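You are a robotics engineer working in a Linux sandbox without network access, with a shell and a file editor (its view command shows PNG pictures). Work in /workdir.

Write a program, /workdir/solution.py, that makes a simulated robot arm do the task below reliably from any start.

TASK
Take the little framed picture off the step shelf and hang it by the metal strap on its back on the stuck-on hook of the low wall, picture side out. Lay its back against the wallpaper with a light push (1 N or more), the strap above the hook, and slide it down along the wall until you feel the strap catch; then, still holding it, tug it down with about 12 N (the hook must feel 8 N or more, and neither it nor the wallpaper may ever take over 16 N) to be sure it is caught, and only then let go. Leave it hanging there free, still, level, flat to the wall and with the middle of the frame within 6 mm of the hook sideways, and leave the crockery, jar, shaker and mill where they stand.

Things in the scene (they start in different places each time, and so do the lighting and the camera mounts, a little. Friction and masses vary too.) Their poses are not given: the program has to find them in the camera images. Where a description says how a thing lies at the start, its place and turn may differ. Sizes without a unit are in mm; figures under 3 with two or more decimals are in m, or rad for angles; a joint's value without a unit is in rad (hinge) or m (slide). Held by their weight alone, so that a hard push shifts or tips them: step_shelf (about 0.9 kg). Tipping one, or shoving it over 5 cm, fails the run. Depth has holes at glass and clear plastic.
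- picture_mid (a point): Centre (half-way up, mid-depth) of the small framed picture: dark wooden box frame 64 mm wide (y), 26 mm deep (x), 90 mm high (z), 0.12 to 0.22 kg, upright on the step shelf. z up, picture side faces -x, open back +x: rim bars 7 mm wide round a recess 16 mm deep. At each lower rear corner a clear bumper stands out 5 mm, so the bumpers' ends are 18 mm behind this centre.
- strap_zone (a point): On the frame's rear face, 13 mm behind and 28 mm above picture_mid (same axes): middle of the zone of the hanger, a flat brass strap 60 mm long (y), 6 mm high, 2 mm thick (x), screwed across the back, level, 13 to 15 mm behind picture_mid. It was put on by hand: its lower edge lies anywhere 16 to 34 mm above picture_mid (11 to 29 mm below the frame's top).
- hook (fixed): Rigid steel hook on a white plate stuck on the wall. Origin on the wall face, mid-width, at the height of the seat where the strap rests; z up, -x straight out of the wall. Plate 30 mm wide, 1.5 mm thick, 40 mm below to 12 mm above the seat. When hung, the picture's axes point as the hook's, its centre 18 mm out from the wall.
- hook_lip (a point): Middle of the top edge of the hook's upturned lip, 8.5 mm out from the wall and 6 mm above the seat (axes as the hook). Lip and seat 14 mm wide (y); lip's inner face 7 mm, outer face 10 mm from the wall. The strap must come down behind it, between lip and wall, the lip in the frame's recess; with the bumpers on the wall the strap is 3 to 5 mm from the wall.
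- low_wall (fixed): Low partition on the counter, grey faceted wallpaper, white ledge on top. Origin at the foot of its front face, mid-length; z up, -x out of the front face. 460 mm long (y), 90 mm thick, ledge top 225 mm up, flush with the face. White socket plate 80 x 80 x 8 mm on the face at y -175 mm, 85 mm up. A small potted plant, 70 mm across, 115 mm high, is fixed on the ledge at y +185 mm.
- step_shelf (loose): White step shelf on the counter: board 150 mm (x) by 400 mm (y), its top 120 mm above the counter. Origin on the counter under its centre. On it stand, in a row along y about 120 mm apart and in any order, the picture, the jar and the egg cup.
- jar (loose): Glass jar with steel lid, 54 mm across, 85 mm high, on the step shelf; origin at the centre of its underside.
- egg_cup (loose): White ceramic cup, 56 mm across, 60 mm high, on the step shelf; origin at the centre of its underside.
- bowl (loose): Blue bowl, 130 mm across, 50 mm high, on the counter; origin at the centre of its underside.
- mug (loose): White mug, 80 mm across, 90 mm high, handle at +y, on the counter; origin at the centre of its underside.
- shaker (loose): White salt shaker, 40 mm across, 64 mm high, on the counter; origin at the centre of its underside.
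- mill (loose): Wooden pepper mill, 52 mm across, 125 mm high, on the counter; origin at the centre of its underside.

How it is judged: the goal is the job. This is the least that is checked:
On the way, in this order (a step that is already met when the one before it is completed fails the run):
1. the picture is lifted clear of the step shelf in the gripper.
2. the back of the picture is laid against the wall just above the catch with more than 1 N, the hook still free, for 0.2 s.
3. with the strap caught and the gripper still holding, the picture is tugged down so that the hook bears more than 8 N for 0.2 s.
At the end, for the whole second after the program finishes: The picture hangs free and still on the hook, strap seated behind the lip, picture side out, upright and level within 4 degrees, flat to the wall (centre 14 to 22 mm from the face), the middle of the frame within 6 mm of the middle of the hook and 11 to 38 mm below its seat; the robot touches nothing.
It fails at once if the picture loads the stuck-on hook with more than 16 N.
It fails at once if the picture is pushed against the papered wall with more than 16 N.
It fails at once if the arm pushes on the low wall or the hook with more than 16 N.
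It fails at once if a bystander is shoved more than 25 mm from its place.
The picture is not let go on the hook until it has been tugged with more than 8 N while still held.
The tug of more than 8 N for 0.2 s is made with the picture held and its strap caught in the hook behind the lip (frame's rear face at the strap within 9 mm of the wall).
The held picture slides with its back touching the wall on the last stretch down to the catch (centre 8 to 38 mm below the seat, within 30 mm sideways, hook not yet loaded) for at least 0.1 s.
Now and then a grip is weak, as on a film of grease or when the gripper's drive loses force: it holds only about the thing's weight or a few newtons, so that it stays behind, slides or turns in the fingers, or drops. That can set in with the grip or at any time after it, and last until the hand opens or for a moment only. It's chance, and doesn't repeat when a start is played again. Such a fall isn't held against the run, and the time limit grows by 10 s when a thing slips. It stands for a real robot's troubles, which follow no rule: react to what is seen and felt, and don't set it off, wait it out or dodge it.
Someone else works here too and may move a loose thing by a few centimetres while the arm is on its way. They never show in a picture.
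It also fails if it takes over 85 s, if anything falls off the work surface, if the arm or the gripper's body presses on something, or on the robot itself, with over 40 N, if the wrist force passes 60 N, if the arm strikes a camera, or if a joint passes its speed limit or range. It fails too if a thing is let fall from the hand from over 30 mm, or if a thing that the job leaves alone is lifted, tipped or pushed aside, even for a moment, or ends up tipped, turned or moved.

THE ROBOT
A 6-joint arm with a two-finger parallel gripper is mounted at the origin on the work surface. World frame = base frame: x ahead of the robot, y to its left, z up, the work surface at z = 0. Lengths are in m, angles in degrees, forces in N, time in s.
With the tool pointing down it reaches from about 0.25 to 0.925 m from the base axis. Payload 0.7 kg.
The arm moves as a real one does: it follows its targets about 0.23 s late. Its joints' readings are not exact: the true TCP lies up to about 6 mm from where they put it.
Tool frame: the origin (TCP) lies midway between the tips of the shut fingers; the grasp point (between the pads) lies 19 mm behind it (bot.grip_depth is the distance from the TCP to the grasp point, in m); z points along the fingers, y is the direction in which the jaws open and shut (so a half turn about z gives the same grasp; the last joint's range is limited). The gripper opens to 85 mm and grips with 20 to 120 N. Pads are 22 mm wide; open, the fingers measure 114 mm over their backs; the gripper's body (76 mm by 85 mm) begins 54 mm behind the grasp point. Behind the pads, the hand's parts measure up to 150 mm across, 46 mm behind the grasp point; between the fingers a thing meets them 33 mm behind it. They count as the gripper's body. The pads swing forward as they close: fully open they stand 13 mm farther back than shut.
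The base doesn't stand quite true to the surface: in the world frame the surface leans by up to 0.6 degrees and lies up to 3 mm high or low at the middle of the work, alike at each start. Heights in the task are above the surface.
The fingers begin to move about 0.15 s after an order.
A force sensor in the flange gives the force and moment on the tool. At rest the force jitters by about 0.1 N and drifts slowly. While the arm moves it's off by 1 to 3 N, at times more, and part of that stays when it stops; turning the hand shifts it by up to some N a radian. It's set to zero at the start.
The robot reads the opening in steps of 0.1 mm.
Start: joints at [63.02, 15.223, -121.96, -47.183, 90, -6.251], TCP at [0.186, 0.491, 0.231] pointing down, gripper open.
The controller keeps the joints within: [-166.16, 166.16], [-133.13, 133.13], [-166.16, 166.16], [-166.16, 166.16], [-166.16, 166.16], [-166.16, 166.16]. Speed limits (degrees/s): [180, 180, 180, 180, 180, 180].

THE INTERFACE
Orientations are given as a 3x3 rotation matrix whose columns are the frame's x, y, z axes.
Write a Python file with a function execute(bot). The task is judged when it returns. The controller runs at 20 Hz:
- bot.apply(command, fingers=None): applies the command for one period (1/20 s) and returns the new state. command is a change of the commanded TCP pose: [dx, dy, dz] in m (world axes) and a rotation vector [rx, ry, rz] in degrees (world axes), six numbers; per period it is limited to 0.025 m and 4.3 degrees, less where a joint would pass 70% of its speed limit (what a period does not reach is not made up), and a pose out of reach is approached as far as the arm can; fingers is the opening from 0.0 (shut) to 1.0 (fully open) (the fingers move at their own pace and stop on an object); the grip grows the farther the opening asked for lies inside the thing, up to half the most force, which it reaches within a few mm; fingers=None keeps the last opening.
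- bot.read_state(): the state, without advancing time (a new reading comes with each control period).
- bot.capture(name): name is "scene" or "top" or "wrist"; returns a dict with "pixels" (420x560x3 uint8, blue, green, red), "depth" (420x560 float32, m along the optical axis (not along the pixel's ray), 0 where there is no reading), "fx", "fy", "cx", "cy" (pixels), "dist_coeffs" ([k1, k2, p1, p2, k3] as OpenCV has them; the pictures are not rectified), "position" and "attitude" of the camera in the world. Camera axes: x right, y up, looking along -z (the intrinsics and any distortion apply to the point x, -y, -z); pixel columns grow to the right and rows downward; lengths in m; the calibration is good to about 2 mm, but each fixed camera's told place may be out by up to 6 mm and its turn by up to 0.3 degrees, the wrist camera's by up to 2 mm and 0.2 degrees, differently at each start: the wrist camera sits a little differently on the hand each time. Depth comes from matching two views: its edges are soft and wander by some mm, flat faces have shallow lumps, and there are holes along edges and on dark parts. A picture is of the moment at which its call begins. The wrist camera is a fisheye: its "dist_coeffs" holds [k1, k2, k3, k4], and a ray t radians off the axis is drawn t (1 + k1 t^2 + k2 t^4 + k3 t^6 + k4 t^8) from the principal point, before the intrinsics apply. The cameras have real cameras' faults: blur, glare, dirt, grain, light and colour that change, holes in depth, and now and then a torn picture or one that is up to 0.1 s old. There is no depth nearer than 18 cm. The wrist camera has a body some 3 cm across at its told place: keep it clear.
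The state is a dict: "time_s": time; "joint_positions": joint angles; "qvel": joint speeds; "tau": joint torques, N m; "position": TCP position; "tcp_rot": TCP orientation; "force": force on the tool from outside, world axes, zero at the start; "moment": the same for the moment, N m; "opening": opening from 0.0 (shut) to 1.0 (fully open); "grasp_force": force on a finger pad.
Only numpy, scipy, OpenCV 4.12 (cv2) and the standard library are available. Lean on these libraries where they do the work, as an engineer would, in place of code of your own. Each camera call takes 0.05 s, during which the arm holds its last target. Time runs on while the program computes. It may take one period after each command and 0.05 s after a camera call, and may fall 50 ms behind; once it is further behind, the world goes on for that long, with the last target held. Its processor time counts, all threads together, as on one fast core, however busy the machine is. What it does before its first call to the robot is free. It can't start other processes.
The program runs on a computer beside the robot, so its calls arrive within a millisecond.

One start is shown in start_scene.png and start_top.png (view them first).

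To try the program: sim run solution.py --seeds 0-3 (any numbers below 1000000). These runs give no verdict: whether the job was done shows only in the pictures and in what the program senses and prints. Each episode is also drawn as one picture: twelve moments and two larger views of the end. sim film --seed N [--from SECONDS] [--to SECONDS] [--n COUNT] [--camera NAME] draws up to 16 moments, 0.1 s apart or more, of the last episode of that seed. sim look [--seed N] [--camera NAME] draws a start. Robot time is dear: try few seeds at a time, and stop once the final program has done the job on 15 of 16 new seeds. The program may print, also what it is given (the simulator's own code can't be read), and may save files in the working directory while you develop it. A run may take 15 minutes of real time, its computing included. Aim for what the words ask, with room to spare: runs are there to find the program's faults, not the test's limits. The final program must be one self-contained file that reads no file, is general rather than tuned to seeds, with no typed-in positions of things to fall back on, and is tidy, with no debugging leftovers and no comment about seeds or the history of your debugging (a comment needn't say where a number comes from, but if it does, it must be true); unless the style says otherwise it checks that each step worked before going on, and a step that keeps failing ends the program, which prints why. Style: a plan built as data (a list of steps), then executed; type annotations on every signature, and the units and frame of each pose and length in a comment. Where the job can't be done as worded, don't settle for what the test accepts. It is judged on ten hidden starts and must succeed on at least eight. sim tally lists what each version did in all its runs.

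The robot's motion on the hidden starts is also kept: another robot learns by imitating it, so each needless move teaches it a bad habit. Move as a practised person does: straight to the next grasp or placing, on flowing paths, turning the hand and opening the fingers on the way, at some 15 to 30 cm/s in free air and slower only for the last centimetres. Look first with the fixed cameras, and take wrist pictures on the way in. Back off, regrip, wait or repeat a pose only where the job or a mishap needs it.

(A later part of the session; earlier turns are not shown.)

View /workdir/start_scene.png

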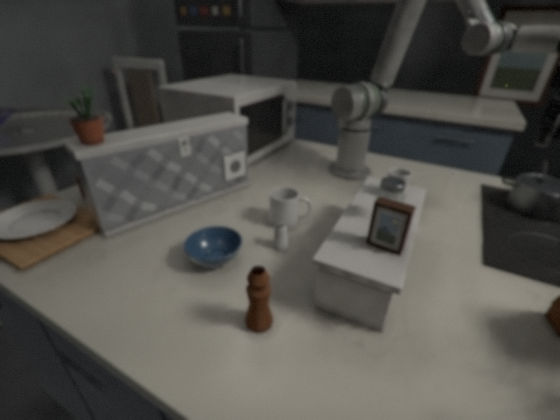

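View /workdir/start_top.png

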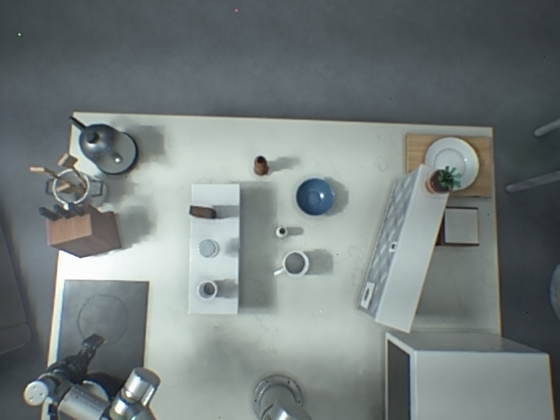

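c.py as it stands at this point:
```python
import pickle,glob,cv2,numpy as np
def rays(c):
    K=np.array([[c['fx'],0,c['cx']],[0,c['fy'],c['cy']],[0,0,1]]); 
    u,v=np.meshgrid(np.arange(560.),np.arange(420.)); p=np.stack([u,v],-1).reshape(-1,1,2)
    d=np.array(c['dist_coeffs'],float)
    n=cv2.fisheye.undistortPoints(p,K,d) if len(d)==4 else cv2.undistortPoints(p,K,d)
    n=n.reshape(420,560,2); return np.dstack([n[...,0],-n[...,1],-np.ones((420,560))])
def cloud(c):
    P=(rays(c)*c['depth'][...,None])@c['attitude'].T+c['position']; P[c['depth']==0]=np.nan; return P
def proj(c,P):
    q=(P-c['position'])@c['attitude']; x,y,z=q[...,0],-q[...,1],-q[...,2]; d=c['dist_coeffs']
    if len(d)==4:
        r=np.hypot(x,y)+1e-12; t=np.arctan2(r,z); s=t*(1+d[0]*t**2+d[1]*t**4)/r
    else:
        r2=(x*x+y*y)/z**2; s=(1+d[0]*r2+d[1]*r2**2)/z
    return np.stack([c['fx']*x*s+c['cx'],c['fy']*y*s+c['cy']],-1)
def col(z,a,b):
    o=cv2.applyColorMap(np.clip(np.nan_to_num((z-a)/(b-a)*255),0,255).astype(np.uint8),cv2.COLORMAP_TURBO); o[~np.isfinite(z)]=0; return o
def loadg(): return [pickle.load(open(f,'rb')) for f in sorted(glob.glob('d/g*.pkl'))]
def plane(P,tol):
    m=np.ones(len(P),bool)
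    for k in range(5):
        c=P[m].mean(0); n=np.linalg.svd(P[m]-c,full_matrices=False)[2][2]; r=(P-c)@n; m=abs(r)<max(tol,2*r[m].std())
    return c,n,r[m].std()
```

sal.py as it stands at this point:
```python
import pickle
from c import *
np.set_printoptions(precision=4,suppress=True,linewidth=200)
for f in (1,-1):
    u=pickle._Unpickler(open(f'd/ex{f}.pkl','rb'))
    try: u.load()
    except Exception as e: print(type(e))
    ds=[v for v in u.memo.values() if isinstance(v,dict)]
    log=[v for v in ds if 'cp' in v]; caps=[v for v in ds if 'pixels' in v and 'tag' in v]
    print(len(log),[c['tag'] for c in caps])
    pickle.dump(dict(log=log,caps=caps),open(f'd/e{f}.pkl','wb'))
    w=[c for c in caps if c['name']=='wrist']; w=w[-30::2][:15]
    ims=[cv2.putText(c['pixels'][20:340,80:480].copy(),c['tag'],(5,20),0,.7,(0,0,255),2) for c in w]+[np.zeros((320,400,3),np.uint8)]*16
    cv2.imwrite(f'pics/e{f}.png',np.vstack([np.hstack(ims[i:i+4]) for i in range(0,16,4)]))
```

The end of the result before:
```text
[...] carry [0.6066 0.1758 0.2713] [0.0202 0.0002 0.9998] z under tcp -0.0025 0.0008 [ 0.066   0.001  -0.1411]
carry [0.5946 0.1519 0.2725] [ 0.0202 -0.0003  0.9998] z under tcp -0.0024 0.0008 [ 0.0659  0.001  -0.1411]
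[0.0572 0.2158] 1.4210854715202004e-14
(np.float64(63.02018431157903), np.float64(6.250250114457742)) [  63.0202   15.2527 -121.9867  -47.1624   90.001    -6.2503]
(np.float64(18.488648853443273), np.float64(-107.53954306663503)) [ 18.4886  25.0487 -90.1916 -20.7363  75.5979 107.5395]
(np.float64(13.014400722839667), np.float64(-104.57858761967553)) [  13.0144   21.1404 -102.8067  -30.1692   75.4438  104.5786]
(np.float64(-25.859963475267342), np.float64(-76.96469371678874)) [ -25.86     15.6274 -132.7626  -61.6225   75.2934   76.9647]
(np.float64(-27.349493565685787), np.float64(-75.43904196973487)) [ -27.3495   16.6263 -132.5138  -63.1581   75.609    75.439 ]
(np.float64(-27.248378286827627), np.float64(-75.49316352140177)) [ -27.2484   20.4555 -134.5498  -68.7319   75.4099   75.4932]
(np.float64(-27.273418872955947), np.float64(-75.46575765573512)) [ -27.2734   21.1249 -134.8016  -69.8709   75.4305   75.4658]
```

```bash
cd /workdir; cat > p1.py <<'E'
"""Take the framed picture off the step shelf and hang it on the hook of the low wall.

Conventions: lengths are in m, angles in rad, forces in N and times in s unless a comment says
otherwise.  A pose is a 4x4 matrix whose columns are a frame's axes and origin.  The frames are
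  world    the robot's base: x ahead, y left, z up;
  tool     origin at the TCP, z along the fingers, y across the jaws, wrist camera on the +x side;
  picture  origin at its centre, z to its top, +x out of its open back;
  wall     origin on the face at counter height, z up, +x into the wall (the hook has these axes).
"""
from __future__ import annotations

from dataclasses import dataclass, field
from functools import lru_cache
from itertools import product
from typing import Any, Callable, Iterator, Optional

import cv2
import numpy as np
from scipy import ndimage
from scipy.interpolate import BPoly
from scipy.spatial.transform import Rotation

Array = np.ndarray
X, Y, Z = np.eye(3)

# The things (m, each in its own frame).
PICTURE_HALF = np.array([0.013, 0.032, 0.045])
RIM = 0.007                    # width of the frame's bars
BUMPER_X = 0.018               # ends of the bumpers, behind the picture's centre
STRAP_RANGE = (0.016, 0.034)   # lower edge of the strap, above the picture's centre
SHELF_TOP, SHELF_SIZE = 0.120, (0.400, 0.150)
LEDGE_TOP, LEDGE_SIZE = 0.225, (0.460, 0.090)
PLATE_HALF_WIDTH, PLATE_BELOW, PLATE_ABOVE = 0.015, 0.040, 0.012   # about the hook's seat


class Mishap(Exception):
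    """A step did not achieve what it is there for."""


# ---------------------------------------------------------------------------------- geometry

def unit(vector: Array) -> Array:
    return vector / np.linalg.norm(vector)


def make_pose(position: Array = np.zeros(3), rotvec: Array = np.zeros(3)) -> Array:
    """Pose from a position (m) and a rotation vector (rad), both in the parent frame."""
    pose = np.eye(4)
    pose[:3, :3], pose[:3, 3] = Rotation.from_rotvec(rotvec).as_matrix(), position
    return pose


def upright_pose(position: Array, ahead: Array, up: Array) -> Array:
    """Pose at `position` (m) with z along `up` and x as near to `ahead` as that allows."""
    left = unit(np.cross(up, ahead))
    pose = make_pose(position)
    pose[:3, :3] = np.column_stack([np.cross(left, up), left, up])
    return pose


def transform(pose: Array, points: Array) -> Array:
    """Points (m) of the frame `pose`, expressed in its parent frame."""
    return points @ pose[:3, :3].T + pose[:3, 3]


def rotvec_between(start: Array, end: Array) -> Array:
    """Rotation vector (rad, parent frame) that turns the axes of one pose into another's."""
    return Rotation.from_matrix(end[:3, :3] @ start[:3, :3].T).as_rotvec()


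def pose_gap(first: Array, second: Array) -> tuple[float, float]:
    """Distance (m) and angle (rad) between two poses."""
    return (float(np.linalg.norm(first[:3, 3] - second[:3, 3])),
            float(np.linalg.norm(rotvec_between(first, second))))


def median_pose(poses: list[Array]) -> Array:
    """Component-wise median of poses that lie close together."""
    turn = np.median([rotvec_between(poses[-1], pose) for pose in poses], axis=0)
    pose = make_pose(rotvec=turn) @ poses[-1]
    pose[:3, 3] = np.median([each[:3, 3] for each in poses], axis=0)
    return pose


def grid(xs: Any, ys: Any, zs: Any) -> Array:
    """All combinations of the coordinates, shaped (len(zs), len(ys), len(xs), 3)."""
    z, y, x = np.meshgrid(zs, ys, xs, indexing="ij")
    return np.stack([x, y, z], axis=-1)


@dataclass
class Plane:
    point: Array    # m, world
    normal: Array   # unit vector, world

    def height(self, points: Array) -> Array:
        """Signed distance (m) of world points from the plane."""
        return (points - self.point) @ self.normal

    def at_height(self, xy: Array, height: float) -> Array:
        """World point (m) with the given x and y that lies `height` above a level plane."""
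        point = np.array([xy[0], xy[1], 0.0])
        return point + Z * (height - self.height(point)) / self.normal[2]


def fit_plane(points: Array, towards: Array) -> Optional[Plane]:
    """Trimmed least-squares plane of world points (m), its normal on the side `towards`."""
    if len(points) < 150:
        return None
    points = points[::1 + len(points) // 3000]
    plane = Plane(np.median(points, axis=0), towards)
    for _ in range(6):
        error = np.abs(plane.height(points))
        kept = points[error <= 2.5 * np.median(error)]
        normal = np.linalg.eigh(np.cov(kept.T))[1][:, 0]
        plane = Plane(kept.mean(axis=0), normal * np.sign(normal @ towards))
    return plane


# ----------------------------------------------------------------------------------- cameras

@lru_cache(maxsize=8)
def pixel_rays(shape: tuple[int, int], matrix: tuple[float, ...], lens: tuple[float, ...]) -> Array:
    """Each pixel's ray at unit depth (OpenCV camera axes); NaN where it is too oblique to use."""
    pixels = np.indices(shape, dtype=np.float32)[::-1].reshape(2, -1).T.reshape(-1, 1, 2).copy()
    undistort = cv2.fisheye.undistortPoints if len(lens) == 4 else cv2.undistortPoints
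    flat = undistort(pixels, np.reshape(matrix, (3, 3)), np.array(lens)).reshape(*shape, 2)
    radius = np.hypot(pixels[:, 0, 0] - matrix[2], pixels[:, 0, 1] - matrix[5]) / matrix[0]
    flat[radius.reshape(shape) > 1.4] = np.nan
    return np.dstack([flat, np.ones(shape, np.float32)])


class View:
    """One camera picture with its geometry."""

    def __init__(self, shot: dict[str, Any]) -> None:
        self.colour = shot["pixels"].astype(np.float32)
        self.blue = self.colour[..., 0].copy()      # the brown frame is darkest in this channel
        self.depth = np.where(shot["depth"] > 0, shot["depth"], np.nan).astype(np.float32)
        self.matrix = np.array([[shot["fx"], 0, shot["cx"]], [0, shot["fy"], shot["cy"]], [0, 0, 1]])
        self.lens = np.asarray(shot["dist_coeffs"], float)
        self.pose = make_pose(shot["position"])     # OpenCV camera axes in the world
        self.pose[:3, :3] = shot["attitude"] * np.array([1, -1, -1])
        rays = pixel_rays(self.depth.shape, tuple(self.matrix.ravel()), tuple(self.lens))
        self.cloud = cv2.transform(rays * self.depth[..., None], self.pose[:3])   # m, world

    def project(self, points: Array) -> Array:
        """Pixel coordinates of world points (m); those behind the camera land off the picture."""
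        local = (points.reshape(-1, 3) - self.pose[:3, 3]) @ self.pose[:3, :3]
        local[:, 2] = np.maximum(local[:, 2], 1e-4)
        if len(self.lens) == 4:
            flat = (local[:, :2] / local[:, 2:])[None]
            pixels = cv2.fisheye.distortPoints(flat, self.matrix, self.lens)
        else:
            pixels = cv2.projectPoints(local, np.zeros(3), np.zeros(3), self.matrix, self.lens)[0]
        return pixels.reshape(*points.shape[:-1], 2)

    def points(self) -> Array:
        """A thinned list of the depth points (m, world)."""
        points = self.cloud[::2, ::2].reshape(-1, 3)
        return points[np.isfinite(points[:, 0])].astype(float)


def sample(image: Array, pixels: Array) -> Array:
    """Interpolated values of an image at a two-dimensional array of pixel coordinates."""
    return cv2.remap(image, pixels.astype(np.float32), None, cv2.INTER_LINEAR,
                     borderMode=cv2.BORDER_REPLICATE)


def find_counter(view: View) -> Plane:
    """The work surface as this view has it, which takes up the camera's and the arm's errors."""
    points = view.points()
    near = (np.abs(points[:, 2]) < 0.025) & (np.hypot(points[:, 0], points[:, 1]) < 0.9)
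    counter = fit_plane(points[near], Z)
    if counter is None:
        raise Mishap("the work surface is not in view")
    return counter


@dataclass
class Patch:
    """A level, roughly rectangular top face."""
    pose: Array      # world; z up, y along the long side
    misfit: float    # m, by how much its size differs from the one sought


def find_patches(view: View, counter: Plane, level: float, size: tuple[float, float],
                 thickness: float) -> list[Patch]:
    """Top faces `level` (m) above the counter, those nearest to `size` (m, long side first) first."""
    row = np.append(counter.normal, -counter.normal @ counter.point - level)[None]
    slab = np.abs(cv2.transform(view.cloud, row)) < thickness
    joined = cv2.morphologyEx(slab.astype(np.uint8), cv2.MORPH_CLOSE, np.ones((3, 3)))
    labels = cv2.connectedComponents(cv2.morphologyEx(joined, cv2.MORPH_OPEN, np.ones((2, 2))))[1]
    patches = []
    for label, box in enumerate(ndimage.find_objects(labels), 1):
        points = view.cloud[box][(labels[box] == label) & slab[box]]
        if len(points) >= 30:
            centre, sides, degrees = cv2.minAreaRect(points[:, :2].copy())
            yaw = np.radians(degrees + (90 if sides[0] > sides[1] else 0))
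            pose = upright_pose(counter.at_height(centre, level),
                                np.array([np.cos(yaw), np.sin(yaw), 0]), counter.normal)
            patches.append(Patch(pose, float(np.abs(np.sort(sides)[::-1] - size).sum())))
    return sorted(patches, key=lambda patch: patch.misfit)


# ------------------------------------------------------------------------ seeing the picture

# Freedoms for the edge fit, each a shift (m) and a turn (rad) of like effect in the picture's frame.
SHIFT_X, SHIFT_Y, SHIFT_Z, ROLL, PITCH, YAW = np.diag([1e-3, 1e-3, 1e-3, 0.02, 0.02, 0.02])


def picture_edges(eye: Array) -> tuple[Array, Array]:
    """Points on the dark frame's outline as seen from `eye`, and steps from them to its light side.

    All in m in the picture's frame; the inner edge against the white mat counts when it shows."""
    points, steps = [], []
    for along, (sign_a, sign_b) in product(range(3), product((-1, 1), repeat=2)):
        normal_a, normal_b = sign_a * np.eye(3)[(along + 1) % 3], sign_b * np.eye(3)[(along + 2) % 3]
        middle = (normal_a + normal_b) * PICTURE_HALF
        if ((eye - middle) @ normal_a > 0) != ((eye - middle) @ normal_b > 0):
            half = PICTURE_HALF[along] - 0.003
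            offsets = np.linspace(-half, half, int(half / 0.002))
            step = unit(np.cross(np.eye(3)[along], eye - middle))
            points.append(middle + np.outer(offsets, np.eye(3)[along]))
            steps.append(np.tile(step * np.sign(step @ (normal_a + normal_b)), (len(offsets), 1)))
    if -unit(eye + X * PICTURE_HALF)[0] > 0.3:
        for (across, along), sign in product(((Y, Z), (Z, Y)), (-1, 1)):
            half = along @ PICTURE_HALF - RIM - 0.003
            offsets = np.linspace(-half, half, int(half / 0.002))
            middle = sign * across * (PICTURE_HALF - RIM) - X * PICTURE_HALF
            step = unit(np.cross(along, eye - middle))
            points.append(middle + np.outer(offsets, along))
            steps.append(np.tile(-step * np.sign(step @ across) * sign, (len(offsets), 1)))
    return np.vstack(points), np.vstack(steps) * 1e-3


def fit_edges(view: View, pose: Array, freedoms: list[Array],
              reaches: tuple[float, ...] = (5, 3, 2)) -> tuple[Array, float]:
    """Refine the picture's pose (world) on its edges, sought within `reaches` pixels in turn.

    Also returns the share of the outline that then lies on a dark-to-light edge."""
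    nudges = [make_pose(freedom[:3], freedom[3:]) for freedom in freedoms]
    support = 0.0
    for reach in reaches:
        points, steps = picture_edges(transform(np.linalg.inv(pose), view.pose[:3, 3]))
        variants = [points, points + steps] + [transform(nudge, points) for nudge in nudges]
        pixels, stepped, *nudged = view.project(transform(pose, np.array(variants)))
        normals = stepped - pixels
        normals /= np.linalg.norm(normals, axis=1, keepdims=True) + 1e-9
        jacobian = np.einsum("kni,ni->nk", np.array(nudged) - pixels, normals)
        offsets = np.arange(-reach - 1, reach + 1.01, 0.25)
        profiles = sample(view.blue, pixels[:, None] + offsets[:, None] * normals[:, None])
        slopes = ndimage.gaussian_filter1d(np.sqrt(profiles), 2, axis=1, order=1) * 4
        peaks = np.argmax(slopes * np.exp(-0.5 * (offsets / reach) ** 2), axis=1)
        around = np.clip(slopes, 0, None) ** 2 * (np.abs(offsets - offsets[peaks, None]) < 1.1)
        found = around @ offsets / (around.sum(axis=1) + 1e-9)
        strength = np.clip((slopes[np.arange(len(peaks)), peaks] - 0.3) / 0.7, 0, 1)
        change = np.zeros(len(freedoms))
        for scale in (reach, reach / 2, reach / 4, reach / 4):
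            weights = strength / (1 + ((found - jacobian @ change) / scale) ** 2) ** 2
            normal_matrix = jacobian.T @ (weights[:, None] * jacobian) + 0.05 * np.eye(len(change))
            change = np.linalg.solve(normal_matrix, jacobian.T @ (weights * found))
        twist = change @ np.array(freedoms)
        pose = pose @ make_pose(twist[:3], twist[3:])
        support = float(np.mean(strength * (np.abs(found - jacobian @ change) < 0.8)))
    return pose, support


def front_evidence(view: View, pose: Array) -> float:
    """Positive if the white mat is on the side where `pose` (world) has it, negative if opposite."""
    eye = transform(np.linalg.inv(pose), view.pose[:3, 3])
    side = np.sign(eye[0])
    facing = side * unit(eye - side * X * PICTURE_HALF)[0]
    face = grid([side * PICTURE_HALF[0]], np.linspace(-0.022, 0.022, 9), np.linspace(-0.034, 0.034, 13))
    top = grid(np.linspace(-0.007, 0.007, 3), np.linspace(-0.025, 0.025, 7), [PICTURE_HALF[2]])
    inside = np.percentile(sample(view.blue, view.project(transform(pose, face[:, :, 0]))), 70)
    wood = np.median(sample(view.blue, view.project(transform(pose, top[0]))))
    lightness = np.clip(np.log((inside + 5) / (wood + 5)) - 0.35, -0.4, 0.4)
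    return float(-side * lightness * np.clip(facing - 0.1, 0, 0.4) / 0.16)
E
cat > t1.py <<'E'
from p1 import *
from c import loadg
import pickle,time
np.set_printoptions(precision=4,suppress=True,linewidth=200)
def draw(v,pose,S=6,h=45):
    pts,_=picture_edges(transform(np.linalg.inv(pose),v.pose[:3,3])); uv=v.project(transform(pose,pts)); c=np.clip(uv.mean(0).astype(int),h,[560-h,420-h])
    im=v.colour[c[1]-h:c[1]+h,c[0]-h:c[0]+h]; im=np.clip(im*140/im.mean(),0,255).astype(np.uint8); S=270/(2*h); im=cv2.resize(im,(270,270),interpolation=cv2.INTER_CUBIC)
    for p in (uv-c+h+.5)*S: cv2.circle(im,tuple(p.astype(int)),1,(0,255,0),-1)
    return im
def tile(ims,n):
    ims=ims+[np.zeros_like(ims[0])]*(-len(ims)%n); return np.vstack([np.hstack(ims[i:i+n]) for i in range(0,len(ims),n)])
yaw=lambda T:np.degrees(np.arctan2(T[1,0],T[0,0]))
if __name__=='__main__':
  ims=[]
  for d in loadg():
    ref=None
    for n in ['top','scene','wrist']:
        v=View(d[n][0]); C=find_counter(v); ps=find_patches(v,C,.21,(.064,.026),.01)
        if ref is not None: ps=[p for p in ps if pose_gap(p.pose,ref)[0]<.08]
        if not ps: print(n,'none'); ims.append(ims[-1]*0); continue
        T=ps[0].pose@make_pose(-Z*.045)
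        if ref is None: ref=T
        if T[:3,0]@ref[:3,0]<0: T=T@make_pose(rotvec=Z*np.pi)
        e=front_evidence(v,T); T2,s=fit_edges(v,T,[SHIFT_X,SHIFT_Y,YAW],(3,2)); ims.append(draw(v,T2,h=35))
        print(n,[round(p.misfit,3) for p in ps[:3]],T[:3,3],round(yaw(T),1),T2[:3,3],round(yaw(T2),1),round(s,2),'ev',round(e,2),round(front_evidence(v,T2),2))
    print()
  cv2.imwrite('pics/a.png',tile(ims,6)); ims=[]
  for f in (1,-1):
    D=pickle.load(open(f'd/e{f}.pkl','rb')); T2=None
    for c in D['caps']:
        if c['name']=='top': v=View(c); ref=find_patches(v,find_counter(v),.21,(.064,.026),.01)[0].pose@make_pose(-Z*.045); ref=ref if ref[1,0]<0 else ref@make_pose(rotvec=Z*np.pi)
        if c['name']!='wrist': continue
        t=time.process_time(); v=View(c); C=find_counter(v); ps=[p for p in find_patches(v,C,.21,(.064,.026),.01) if pose_gap(p.pose,ref)[0]<.08]
        if c['tag'] in('close','lift','carry'):
            tool=make_pose(c['state']['position']); tool[:3,:3]=c['state']['tcp_rot']
            if c['tag']=='close': cam=np.linalg.inv(tool)@v.pose; H=np.linalg.inv(v.pose)@T2
            T3,s=fit_edges(v,v.pose@H,[SHIFT_X,SHIFT_Y,SHIFT_Z,PITCH]+[YAW]); dd=np.linalg.inv(v.pose@H)@T3; print(c['tag'],dd[:3,3]*1e3,np.degrees(rotvec_between(np.eye(4),dd)),round(s,2)); 
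            if len(ims)%6: ims.append(draw(v,T3))
            continue
        if ps and ps[0].misfit<.02: T=ps[0].pose@make_pose(-Z*.045); m=ps[0].misfit
        elif T2 is not None: T=T2; m=-1
        else: continue
        if T[:3,0]@ref[:3,0]<0: T=T@make_pose(rotvec=Z*np.pi)
        T2,s=fit_edges(v,T,[SHIFT_X,SHIFT_Y,YAW],(3,2)); 
        print(c['tag'],round(m,3),T[:3,3],round(yaw(T),1),T2[:3,3],round(yaw(T2),1),round(s,2),'ev',round(front_evidence(v,T2),2),'ms',round((time.process_time()-t)*1e3))
        if c['tag'] in('down','at'): ims.append(draw(v,T2))
  cv2.imwrite('pics/b.png',tile(ims,6))
E
OMP_NUM_THREADS=1 python3 t1.py
```

View /workdir/pics/a.png

View /workdir/pics/b.png

```text
top [0.013, 0.035, 0.043] [0.3447 0.2583 0.1705] 76.7 [0.3432 0.2592 0.1706] 74.5 0.83 ev 0.04 0.04
scene [0.015] [0.3416 0.2569 0.1734] 69.5 [0.3364 0.257  0.1735] 82.9 0.7 ev 0.39 0.07
wrist none

top [0.012, 0.02, 0.035] [0.6188 0.1945 0.1708] 86.1 [0.6194 0.1961 0.1708] 96.7 0.93 ev -0.11 -0.05
scene [0.006] [0.6221 0.2025 0.1645] 90.6 [0.6178 0.2022 0.1645] 92.9 0.56 ev -0.0 -0.0
wrist [0.026] [0.6275 0.1988 0.1626] 95.3 [0.6233 0.2033 0.1627] 90.1 0.52 ev -1.0 -1.0

top [0.008, 0.033, 0.035] [0.5603 0.3553 0.1697] 126.3 [0.5632 0.3573 0.1697] 132.8 0.93 ev -0.11 -0.04
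scene [0.012] [0.5561 0.3635 0.1631] 129.7 [0.5524 0.3627 0.1632] 122.6 0.38 ev -1.0 -1.0
wrist none

top [0.019, 0.036, 0.088] [0.6735 0.2152 0.1583] 90.3 [0.6775 0.2145 0.1583] 91.7 0.91 ev 0.04 0.02
scene [0.002] [0.6776 0.2136 0.1697] 87.0 [0.674  0.212  0.1697] 91.3 0.74 ev 0.08 0.04
wrist [0.03] [0.6851 0.2149 0.1608] 82.1 [0.6806 0.217  0.1609] 79.6 0.64 ev 0.79 0.7

top [0.01, 0.035, 0.181] [0.6291 0.1168 0.1633] 179.7 [0.6266 0.1166 0.1633] 177.7 0.94 ev 0.03 0.02
scene [0.004] [0.6352 0.108  0.1633] 179.7 [0.6337 0.1081 0.1633] 178.6 0.28 ev -0.1 -0.15
wrist [0.047] [0.6438 0.1031 0.1588] -156.9 [0.6412 0.107  0.1588] -175.1 0.44 ev 0.48 0.89

top [0.009, 0.036, 0.046] [0.6393 0.2958 0.1645] 16.6 [0.6396 0.2969 0.1645] 13.4 0.77 ev 0.24 0.22
scene [0.004] [0.6459 0.3004 0.1683] 14.2 [0.6467 0.2967 0.1683] 10.0 0.46 ev 1.0 1.0
wrist none

top [0.01, 0.038, 0.054] [0.4326 0.2859 0.1727] 33.6 [0.4332 0.2879 0.1727] 27.4 0.83 ev -0.0 -0.0
scene [0.003] [0.4374 0.2894 0.1711] 34.1 [0.4373 0.2887 0.1711] 45.3 0.68 ev -1.0 -1.0
wrist [0.012] [0.4348 0.2914 0.1643] 35.9 [0.4351 0.2918 0.1643] 37.0 0.8 ev -0.0 -0.0

top [0.014, 0.027, 0.031] [0.5686 0.2235 0.1669] 58.9 [0.5715 0.2257 0.1669] 63.3 0.75 ev -0.26 -0.26
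scene [0.001] [0.5686 0.2297 0.1688] 61.6 [0.5682 0.2302 0.1688] 64.8 0.65 ev -0.87 -0.76
wrist [0.026] [0.5763 0.2228 0.1628] 58.1 [0.5733 0.2215 0.1629] 49.5 0.55 ev -0.06 -0.0

go 0.02 [0.5613 0.3563 0.1633] -49.0 [0.5561 0.3582 0.1633] -51.7 0.84 ev 1.0 ms 15
go -1 [0.5561 0.3582 0.1633] -51.7 [0.5551 0.3578 0.1634] -53.2 0.68 ev 1.0 ms 14
go -1 [0.5551 0.3578 0.1634] -53.2 [0.555  0.3571 0.1634] -51.9 0.51 ev 1.0 ms 15
go -1 [0.555  0.3571 0.1634] -51.9 [0.5654 0.3557 0.1632] -49.0 0.74 ev 1.0 ms 15
go 0.009 [0.5593 0.356  0.1632] -51.7 [0.5561 0.3567 0.1633] -52.8 0.86 ev 1.0 ms 15
go 0.004 [0.5578 0.3572 0.1632] -51.1 [0.5564 0.3562 0.1632] -54.0 0.87 ev 0.86 ms 16
go 0.006 [0.5586 0.3562 0.1628] -52.0 [0.5569 0.3558 0.1628] -53.5 0.86 ev 0.71 ms 17
above 0.005 [0.5585 0.3568 0.1627] -53.2 [0.5566 0.356  0.1628] -53.3 0.83 ev 0.34 ms 16
above 0.007 [0.5588 0.3562 0.1627] -53.3 [0.5569 0.3558 0.1627] -53.6 0.89 ev 0.66 ms 16
down 0.01 [0.5598 0.3561 0.1627] -52.2 [0.557  0.3558 0.1627] -53.7 0.9 ev 0.66 ms 16
down 0.007 [0.5577 0.3557 0.1628] -51.8 [0.557  0.3559 0.1628] -53.1 0.92 ev 0.67 ms 16
down 0.006 [0.5584 0.3564 0.1627] -52.6 [0.5561 0.3563 0.1628] -53.8 0.73 ev 0.35 ms 15
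down 0.006 [0.5586 0.3566 0.1626] -51.0 [0.5568 0.3563 0.1626] -52.8 0.82 ev 0.43 ms 15
down -1 [0.5568 0.3563 0.1626] -52.8 [0.5566 0.3565 0.1626] -52.6 0.74 ev 0.64 ms 16
down -1 [0.5566 0.3565 0.1626] -52.6 [0.5576 0.3561 0.1626] -53.9 0.65 ev 0.98 ms 14
down -1 [0.5576 0.3561 0.1626] -53.9 [0.5577 0.356  0.1626] -54.6 0.74 ev 1.0 ms 14
at -1 [0.5577 0.356  0.1626] -54.6 [0.5578 0.3559 0.1626] -55.8 0.71 ev 1.0 ms 14
close [ 1.3776  0.4935 -2.9113] [-0.0075  0.4433  3.2703] 0.76
lift [ 1.3496  0.4949 -2.8965] [-0.0083  0.4558  3.2529] 0.76
lift [ 1.4622  0.5174 -3.0388] [-0.0084  0.4682  3.2891] 0.78
lift [ 1.3725  0.4954 -2.8466] [-0.0083  0.3176  3.2522] 0.79
lift [ 1.3208  0.556  -2.8887] [-0.0088  0.3337  3.1982] 0.76
carry [ 1.2906  0.5527 -2.8578] [-0.0085  0.3385  3.1863] 0.76
carry [ 1.294   0.5592 -2.7573] [-0.0059  0.1617  3.1984] 0.75
carry [ 1.0398  0.4332 -2.4969] [-0.0099  0.3679  3.2553] 0.78
carry [ 1.1353  0.4792 -2.2703] [-0.0077 -0.069   3.2842] 0.82
carry [ 1.0833  0.4971 -2.4119] [-0.0085  0.1887  3.4893] 0.81
carry [ 0.9626  0.4569 -2.4392] [-0.0097  0.542   3.1371] 0.78
carry [ 0.9898  0.4791 -2.5901] [-0.0099  0.6197  3.5122] 0.77
carry [ 1.0998  0.4745 -2.5928] [-0.0091  0.5727  3.4578] 0.76
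carry [ 1.0189  0.4892 -2.5574] [-0.0087  0.5168  3.3977] 0.75
carry [ 1.0409  0.5089 -2.7799] [-0.0125  0.7531  3.6132] 0.75
carry [ 1.1076  0.5271 -2.8784] [-0.0115  0.8461  3.4993] 0.72
carry [ 0.8511  0.417  -2.629 ] [-0.0106  0.8398  3.317 ] 0.69
go 0.006 [0.6204 0.2042 0.1626] -82.8 [0.6205 0.2025 0.1626] -86.2 0.6 ev 1.0 ms 19
go -1 [0.6205 0.2025 0.1626] -86.2 [0.6203 0.2029 0.1626] -85.9 0.61 ev 1.0 ms 19
go -1 [0.6203 0.2029 0.1626] -85.9 [0.6204 0.1947 0.1626] -86.7 0.63 ev 1.0 ms 19
go 0.02 [0.621  0.2002 0.1624] -91.7 [0.6195 0.2029 0.1624] -85.9 0.64 ev 1.0 ms 19
go 0.015 [0.6203 0.2012 0.1622] -91.1 [0.6195 0.2021 0.1623] -86.0 0.64 ev 1.0 ms 19
go -1 [0.6195 0.2021 0.1623] -86.0 [0.618  0.2017 0.1623] -85.4 0.65 ev 1.0 ms 19
go 0.014 [0.619  0.2017 0.1617] -93.0 [0.6213 0.2    0.1617] -90.9 0.72 ev 1.0 ms 14
go 0.015 [0.6185 0.2017 0.1617] -94.2 [0.6209 0.1994 0.1617] -92.4 0.74 ev 0.99 ms 19
go 0.012 [0.6168 0.2004 0.1617] -89.5 [0.618  0.1986 0.1616] -87.5 0.72 ev 1.0 ms 19
go 0.01 [0.6166 0.2002 0.1616] -86.8 [0.6177 0.1988 0.1616] -87.6 0.66 ev 0.83 ms 17
go 0.008 [0.6159 0.2007 0.1616] -87.6 [0.6178 0.1989 0.1616] -87.8 0.67 ev 0.62 ms 21
go 0.004 [0.6153 0.2014 0.1618] -87.5 [0.6182 0.2016 0.1617] -90.7 0.91 ev 0.32 ms 19
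go 0.004 [0.6159 0.2011 0.1619] -85.4 [0.6179 0.2016 0.1619] -90.2 0.92 ev 0.11 ms 16
go 0.005 [0.615  0.2014 0.1621] -88.1 [0.6179 0.2012 0.162 ] -91.4 0.83 ev 0.0 ms 19
go 0.004 [0.6154 0.2011 0.1622] -88.0 [0.6182 0.2    0.1622] -88.7 0.92 ev 0.0 ms 19
go 0.004 [0.6154 0.2012 0.1624] -88.1 [0.6167 0.1996 0.1623] -87.5 1.0 ev -0.0 ms 16
go 0.005 [0.6145 0.201  0.1624] -87.0 [0.6164 0.1996 0.1624] -86.7 0.94 ev 0.0 ms 12
go 0.005 [0.6154 0.2005 0.1626] -87.9 [0.6164 0.1992 0.1625] -87.7 0.8 ev -0.0 ms 13
above 0.005 [0.6145 0.2007 0.1626] -87.9 [0.6166 0.1992 0.1626] -88.0 0.92 ev 0.0 ms 15
above 0.005 [0.6149 0.2007 0.1626] -87.8 [0.6166 0.1992 0.1626] -88.1 0.89 ev 0.0 ms 15
down 0.005 [0.6148 0.2007 0.1625] -88.4 [0.6166 0.1991 0.1625] -88.3 0.89 ev 0.0 ms 16
down 0.003 [0.6149 0.201  0.1626] -87.7 [0.6165 0.1987 0.1625] -87.7 0.86 ev 0.0 ms 15
down 0.006 [0.6157 0.2013 0.1626] -88.9 [0.6168 0.1987 0.1625] -87.2 0.83 ev 0.0 ms 12
down 0.003 [0.6153 0.2013 0.1625] -88.5 [0.6167 0.2002 0.1624] -86.4 0.66 ev -0.0 ms 15
down 0.001 [0.6153 0.2015 0.1624] -88.5 [0.6169 0.2001 0.1624] -87.9 0.91 ev 0.0 ms 15
down -1 [0.6169 0.2001 0.1624] -87.9 [0.617  0.2005 0.1624] -87.1 0.87 ev 0.0 ms 14
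down -1 [0.617  0.2005 0.1624] -87.1 [0.618  0.2011 0.1623] -86.3 0.63 ev 0.0 ms 15
at -1 [0.618  0.2011 0.1623] -86.3 [0.6177 0.2011 0.1623] -85.9 0.75 ev 0.02 ms 14
close [-0.0398 -0.5089 -2.7536] [-0.0055  0.0391 -2.1301] 0.83
lift [-0.0329 -0.4693 -2.4326] [-0.0042  0.1318 -2.0502] 0.84
lift [ 0.4317  0.3171 -0.0905] [ 0.004   0.7202 -1.8272] 0.87
lift [0.5026 0.4372 0.808 ] [ 0.0038  0.9579 -1.8005] 0.87
lift [0.5283 0.3865 0.9562] [ 0.0033  1.0013 -1.6683] 0.86
carry [0.5525 0.3873 1.0921] [ 0.0041  1.0202 -1.658 ] 0.86
carry [0.5449 0.3315 1.0829] [ 0.004   1.05   -1.7818] 0.89
carry [0.5304 0.3073 1.1373] [ 0.0006  1.0476 -1.754 ] 0.87
carry [0.3748 0.3587 0.7062] [ 0.0041  1.0644 -1.8943] 0.79
```

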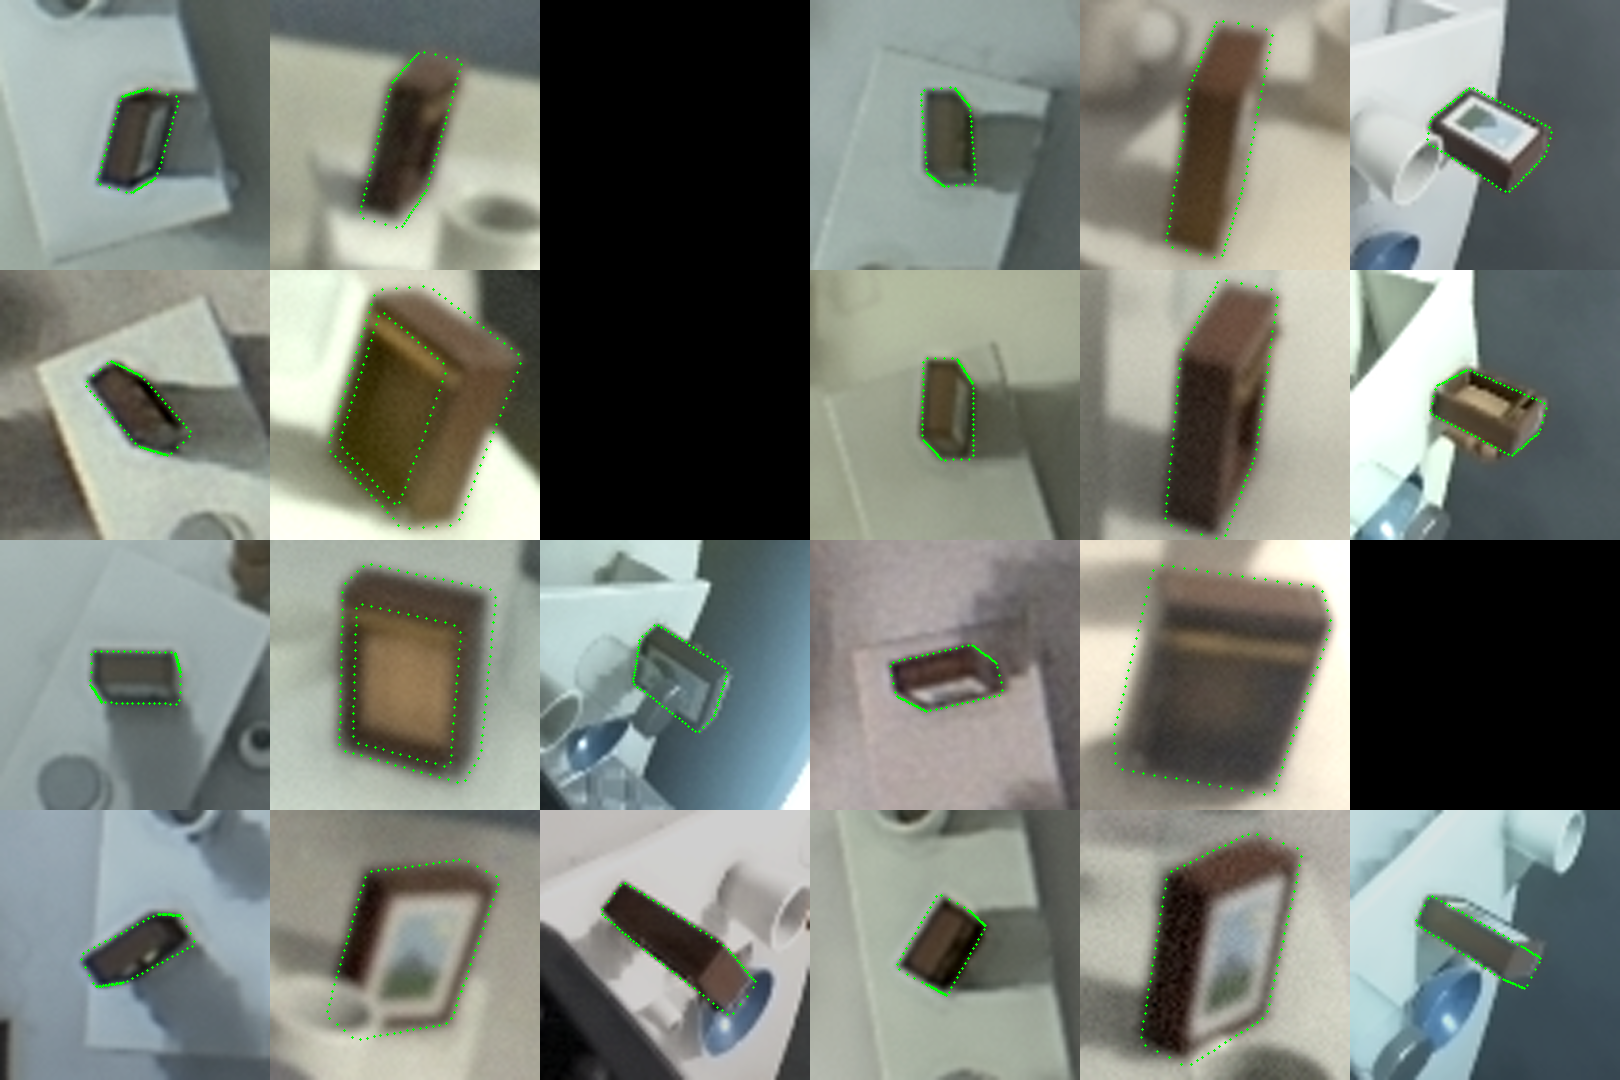

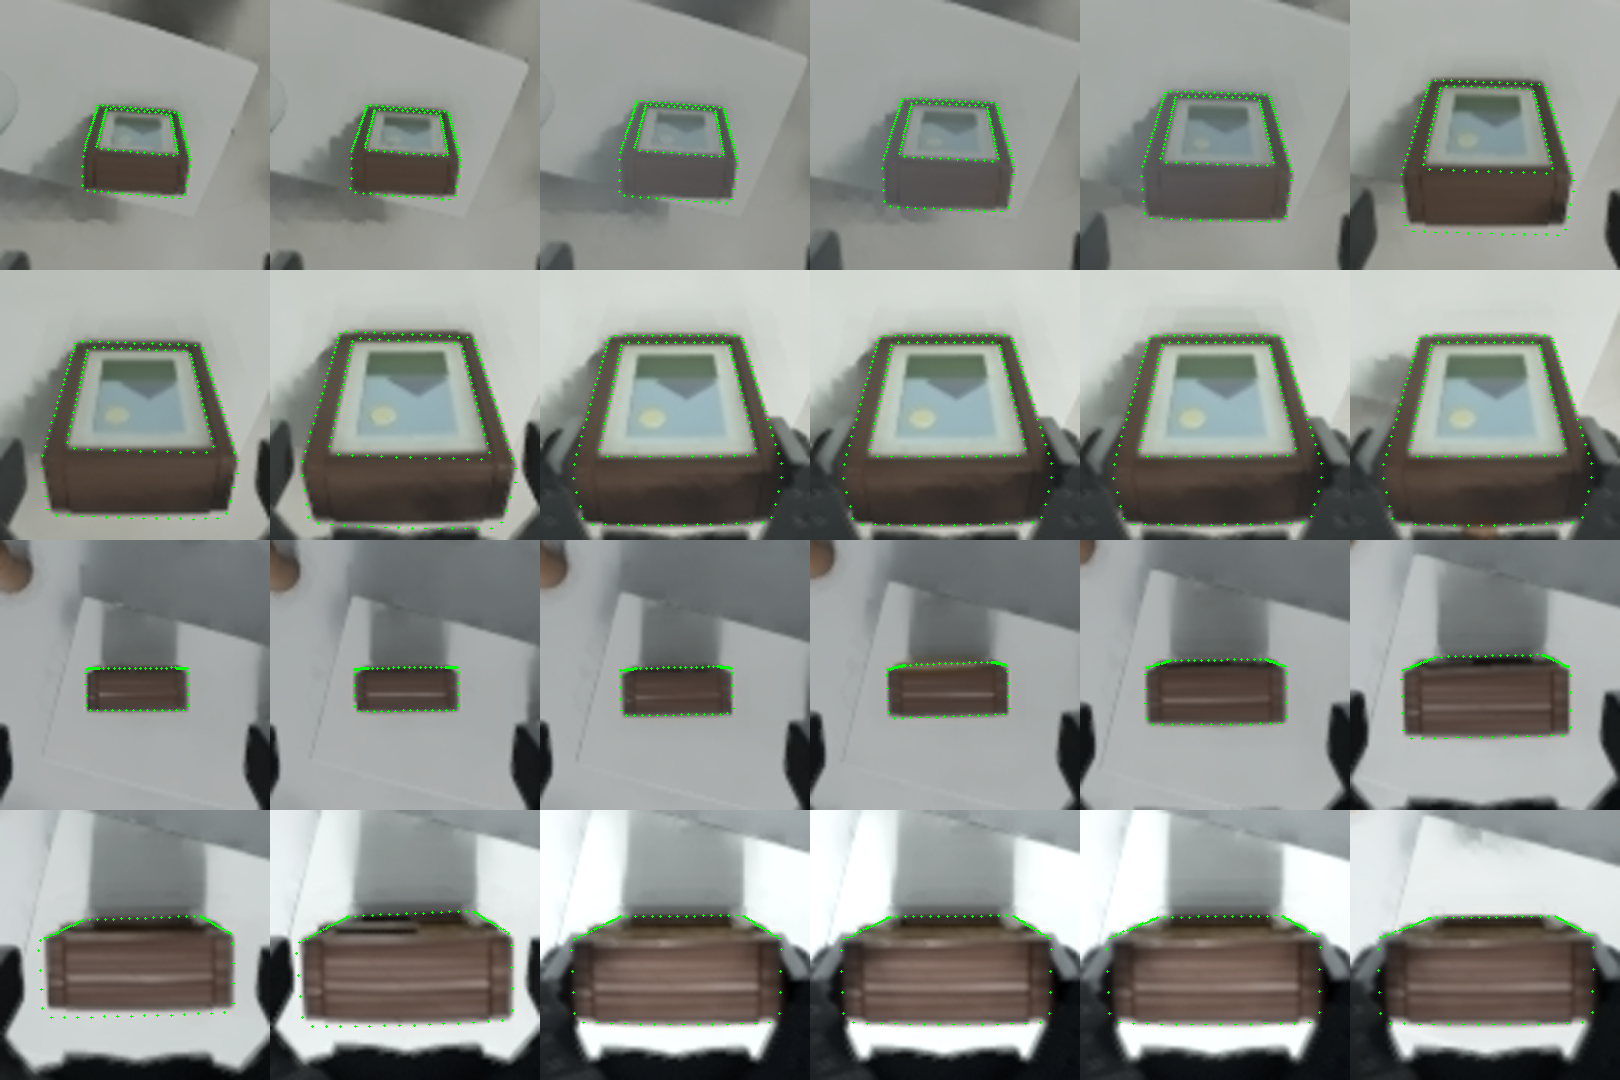

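```bash
cd /workdir; python3 - <<'E'
s=open('p1.py').read()
s=s.replace('''        offsets = np.arange(-reach - 1''','''        jacobian = np.column_stack([jacobian, np.ones(len(points))])   # glare eats into dark edges
        offsets = np.arange(-reach - 1''')
s=s.replace("change = np.zeros(len(freedoms))","change = np.zeros(jacobian.shape[1])").replace("twist = change @","twist = change[:-1] @")
s=s.replace("    return pose, support","    global BIAS; BIAS=change[-1]\n    return pose, support")
open('p1.py','w').write(s)
E
cat > t2.py <<'E'
from t1 import *
import p1
for f in (1,-1):
    D=pickle.load(open(f'd/e{f}.pkl','rb')); T2=None
    for c in D['caps']:
        if c['name']=='top': v=View(c); ref=find_patches(v,find_counter(v),.21,(.064,.026),.01)[0].pose@make_pose(-Z*.045); ref=ref if ref[1,0]<0 else ref@make_pose(rotvec=Z*np.pi)
        if c['name']!='wrist' or c['tag'] in('','go'): continue
        v=View(c); C=find_counter(v); ps=[p for p in find_patches(v,C,.21,(.064,.026),.01) if pose_gap(p.pose,ref)[0]<.08]
        if c['tag'] in('close','lift','carry'):
            if c['tag']=='close': H=np.linalg.inv(v.pose)@T2
            T3,s=fit_edges(v,v.pose@H,[SHIFT_X,SHIFT_Y,SHIFT_Z,PITCH]+[YAW]); dd=np.linalg.inv(v.pose@H)@T3; print(c['tag'],dd[:3,3]*1e3,np.degrees(rotvec_between(np.eye(4),dd)),round(s,2),round(p1.BIAS,2)); 
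            continue
        if ps and ps[0].misfit<.02: T=ps[0].pose@make_pose(-Z*.045); m=ps[0].misfit
        elif T2 is not None: T=T2; m=-1
        if T[:3,0]@ref[:3,0]<0: T=T@make_pose(rotvec=Z*np.pi)
        T2,s=fit_edges(v,T,[SHIFT_X,SHIFT_Y,YAW],(3,2)); b=p1.BIAS
        T3,s3=fit_edges(v,T,[SHIFT_X,SHIFT_Y,SHIFT_Z,YAW],(3,2,2)); 
        P=v.points(); h=C.height(P); r=np.linalg.norm(P[:,:2]-T[:2,3],axis=1)
        print(c['tag'],T2[:3,3],round(yaw(T2),1),round(s,2),round(b,2),'|',T3[:3,3],round(yaw(T3),1),round(s3,2),round(p1.BIAS,2),'shelf',np.median(h[(r<.1)&(abs(h-.12)<.01)]).round(4),np.median(h[(r<.01)&(h>.2)]).round(4))
E
python3 t2.py 2>&1 | grep -v -i warn
```

```text
  return _methods._mean(a, axis=axis, dtype=dtype,
  ret = ret.dtype.type(ret / rcount)
above [0.5567 0.356  0.1628] -53.4 0.84 0.01 | [0.5582 0.3544 0.1573] -52.6 0.88 0.04 shelf 0.1197 0.2094
above [0.5568 0.3558 0.1627] -53.6 0.89 -0.03 | [0.5581 0.3544 0.1573] -52.7 0.94 -0.01 shelf 0.1198 0.2098
down [0.5569 0.3559 0.1627] -53.8 0.92 -0.08 | [0.5581 0.3545 0.1575] -52.7 0.95 -0.04 shelf 0.1198 0.2094
down [0.557  0.3559 0.1628] -53.1 0.92 -0.01 | [0.5583 0.3543 0.1571] -52.6 0.96 0.02 shelf 0.1197 0.2095
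down [0.5567 0.3562 0.1627] -53.9 0.76 0.18 | [0.5584 0.3542 0.1548] -52.5 0.88 0.03 shelf 0.1197 0.2097
down [0.5568 0.3563 0.1626] -52.9 0.82 -0.01 | [0.5584 0.3547 0.1583] -52.3 0.91 0.07 shelf 0.1197 0.2094
down [0.5567 0.3564 0.1626] -52.8 0.78 0.01 | [0.5585 0.3549 0.1588] -52.1 0.91 0.09 shelf 0.1198 nan
down [0.5574 0.3566 0.1626] -52.7 0.58 0.26 | [0.5586 0.3548 0.1563] -52.3 0.99 -0.0 shelf 0.1197 nan
down [0.5578 0.3561 0.1626] -53.1 0.83 0.17 | [0.5584 0.3553 0.1598] -52.5 0.97 0.03 shelf 0.1198 nan
at [0.5579 0.356  0.1626] -54.1 0.74 0.16 | [0.5584 0.3554 0.1599] -52.6 0.98 0.03 shelf 0.1198 nan
close [ 1.4805  0.3052 -2.9231] [-0.0047  0.4763  1.445 ] 0.76 0.04
lift [ 1.4585  0.3073 -2.9041] [-0.0045  0.4717  1.4864] 0.76 0.04
lift [ 1.5684  0.3356 -3.0236] [-0.0044  0.4532  1.5571] 0.78 0.0
lift [ 1.4927  0.3174 -2.8389] [-0.0044  0.2949  1.5198] 0.79 0.01
lift [ 1.479   0.3736 -2.8877] [-0.0045  0.3442  1.4484] 0.76 0.09
carry [ 1.4234  0.3567 -2.8543] [-0.0046  0.3737  1.4178] 0.76 0.11
carry [ 1.3778  0.3496 -2.7488] [-0.0036  0.2549  1.4329] 0.75 0.1
carry [ 1.1631  0.2659 -2.4643] [-0.0048  0.3218  1.4645] 0.78 0.01
carry [ 1.2532  0.3087 -2.2177] [-0.0025 -0.1346  1.5353] 0.82 0.01
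carry [ 1.1974  0.3235 -2.3856] [-0.0041  0.1409  1.6756] 0.85 -0.0
carry [ 1.092   0.2997 -2.424 ] [-0.0045  0.4833  1.3893] 0.78 0.01
carry [ 1.0872  0.3112 -2.5748] [-0.0058  0.5915  1.7105] 0.77 -0.02
carry [ 1.2211  0.3135 -2.5978] [-0.0056  0.5686  1.7593] 0.76 0.01
carry [ 1.1264  0.3271 -2.5266] [-0.005   0.4859  1.6468] 0.75 0.01
carry [ 1.1657  0.3422 -2.7216] [-0.0076  0.6998  1.7796] 0.75 0.02
carry [ 1.2221  0.3524 -2.8103] [-0.0054  0.7723  1.6559] 0.72 0.02
carry [ 1.0058  0.2546 -2.6107] [-0.0061  0.7413  1.5396] 0.71 0.05
above [0.6164 0.1991 0.1626] -88.0 0.87 0.16 | [0.6166 0.1994 0.1579] -87.8 0.89 0.29 shelf 0.1197 0.2096
above [0.6165 0.1991 0.1626] -88.1 0.84 0.19 | [0.6166 0.1993 0.1579] -87.9 0.87 0.3 shelf 0.1199 0.2094
down [0.6165 0.1991 0.1625] -88.2 0.87 0.13 | [0.6165 0.1993 0.1579] -88.0 0.89 0.27 shelf 0.1199 0.2099
down [0.6165 0.1987 0.1625] -87.8 0.84 0.02 | [0.6164 0.199  0.1583] -87.7 0.87 0.14 shelf 0.1198 0.2096
down [0.6167 0.1988 0.1625] -87.3 0.84 0.02 | [0.6165 0.1992 0.1565] -87.1 0.88 0.2 shelf 0.1198 0.2096
down [0.6167 0.2003 0.1624] -87.0 0.64 -0.31 | [0.6167 0.2002 0.1634] -87.1 0.64 -0.36 shelf 0.1198 0.2098
down [0.6169 0.2001 0.1624] -87.9 1.0 -0.28 | [0.6169 0.2003 0.1608] -87.8 1.0 -0.18 shelf 0.1199 0.2096
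down [0.617  0.2005 0.1624] -87.5 0.92 -0.42 | [0.6169 0.2007 0.1613] -87.6 0.91 -0.31 shelf 0.12 nan
down [0.617  0.1999 0.1624] -87.5 0.93 -0.78 | [0.617  0.2004 0.1596] -87.5 0.92 -0.47 shelf 0.1199 nan
at [0.6171 0.2007 0.1624] -87.3 0.92 -0.54 | [0.617  0.2009 0.1613] -87.3 0.91 -0.37 shelf 0.12 nan
close [-0.7655  0.146  -3.8995] [ 0.0023  0.3038 -0.7758] 0.81 0.26
lift [-0.6273  0.2012 -3.2845] [ 0.0008  0.2262 -0.6738] 0.81 0.16
lift [-0.5069  0.8254 -2.1141] [ 0.0015  0.9419 -0.6331] 0.84 0.33
lift [-0.1869  1.0751 -0.2541] [ 0.0018  1.1323 -0.339 ] 0.86 0.17
lift [-0.4031  1.0074 -0.9857] [ 0.002   1.2999 -0.3248] 0.88 0.35
carry [-0.3153  1.0023 -0.5931] [ 0.0015  1.3103 -0.3006] 0.89 0.31
carry [-0.3601  0.9027 -0.87  ] [ 0.0001  1.2566 -0.5476] 0.89 0.28
carry [-0.208  0.945 -0.24 ] [ 0.0002  1.219  -0.3675] 0.87 0.2
carry [-0.1158  1.0523  0.4003] [ 0.0016  1.1131 -0.4295] 0.8 0.09
```

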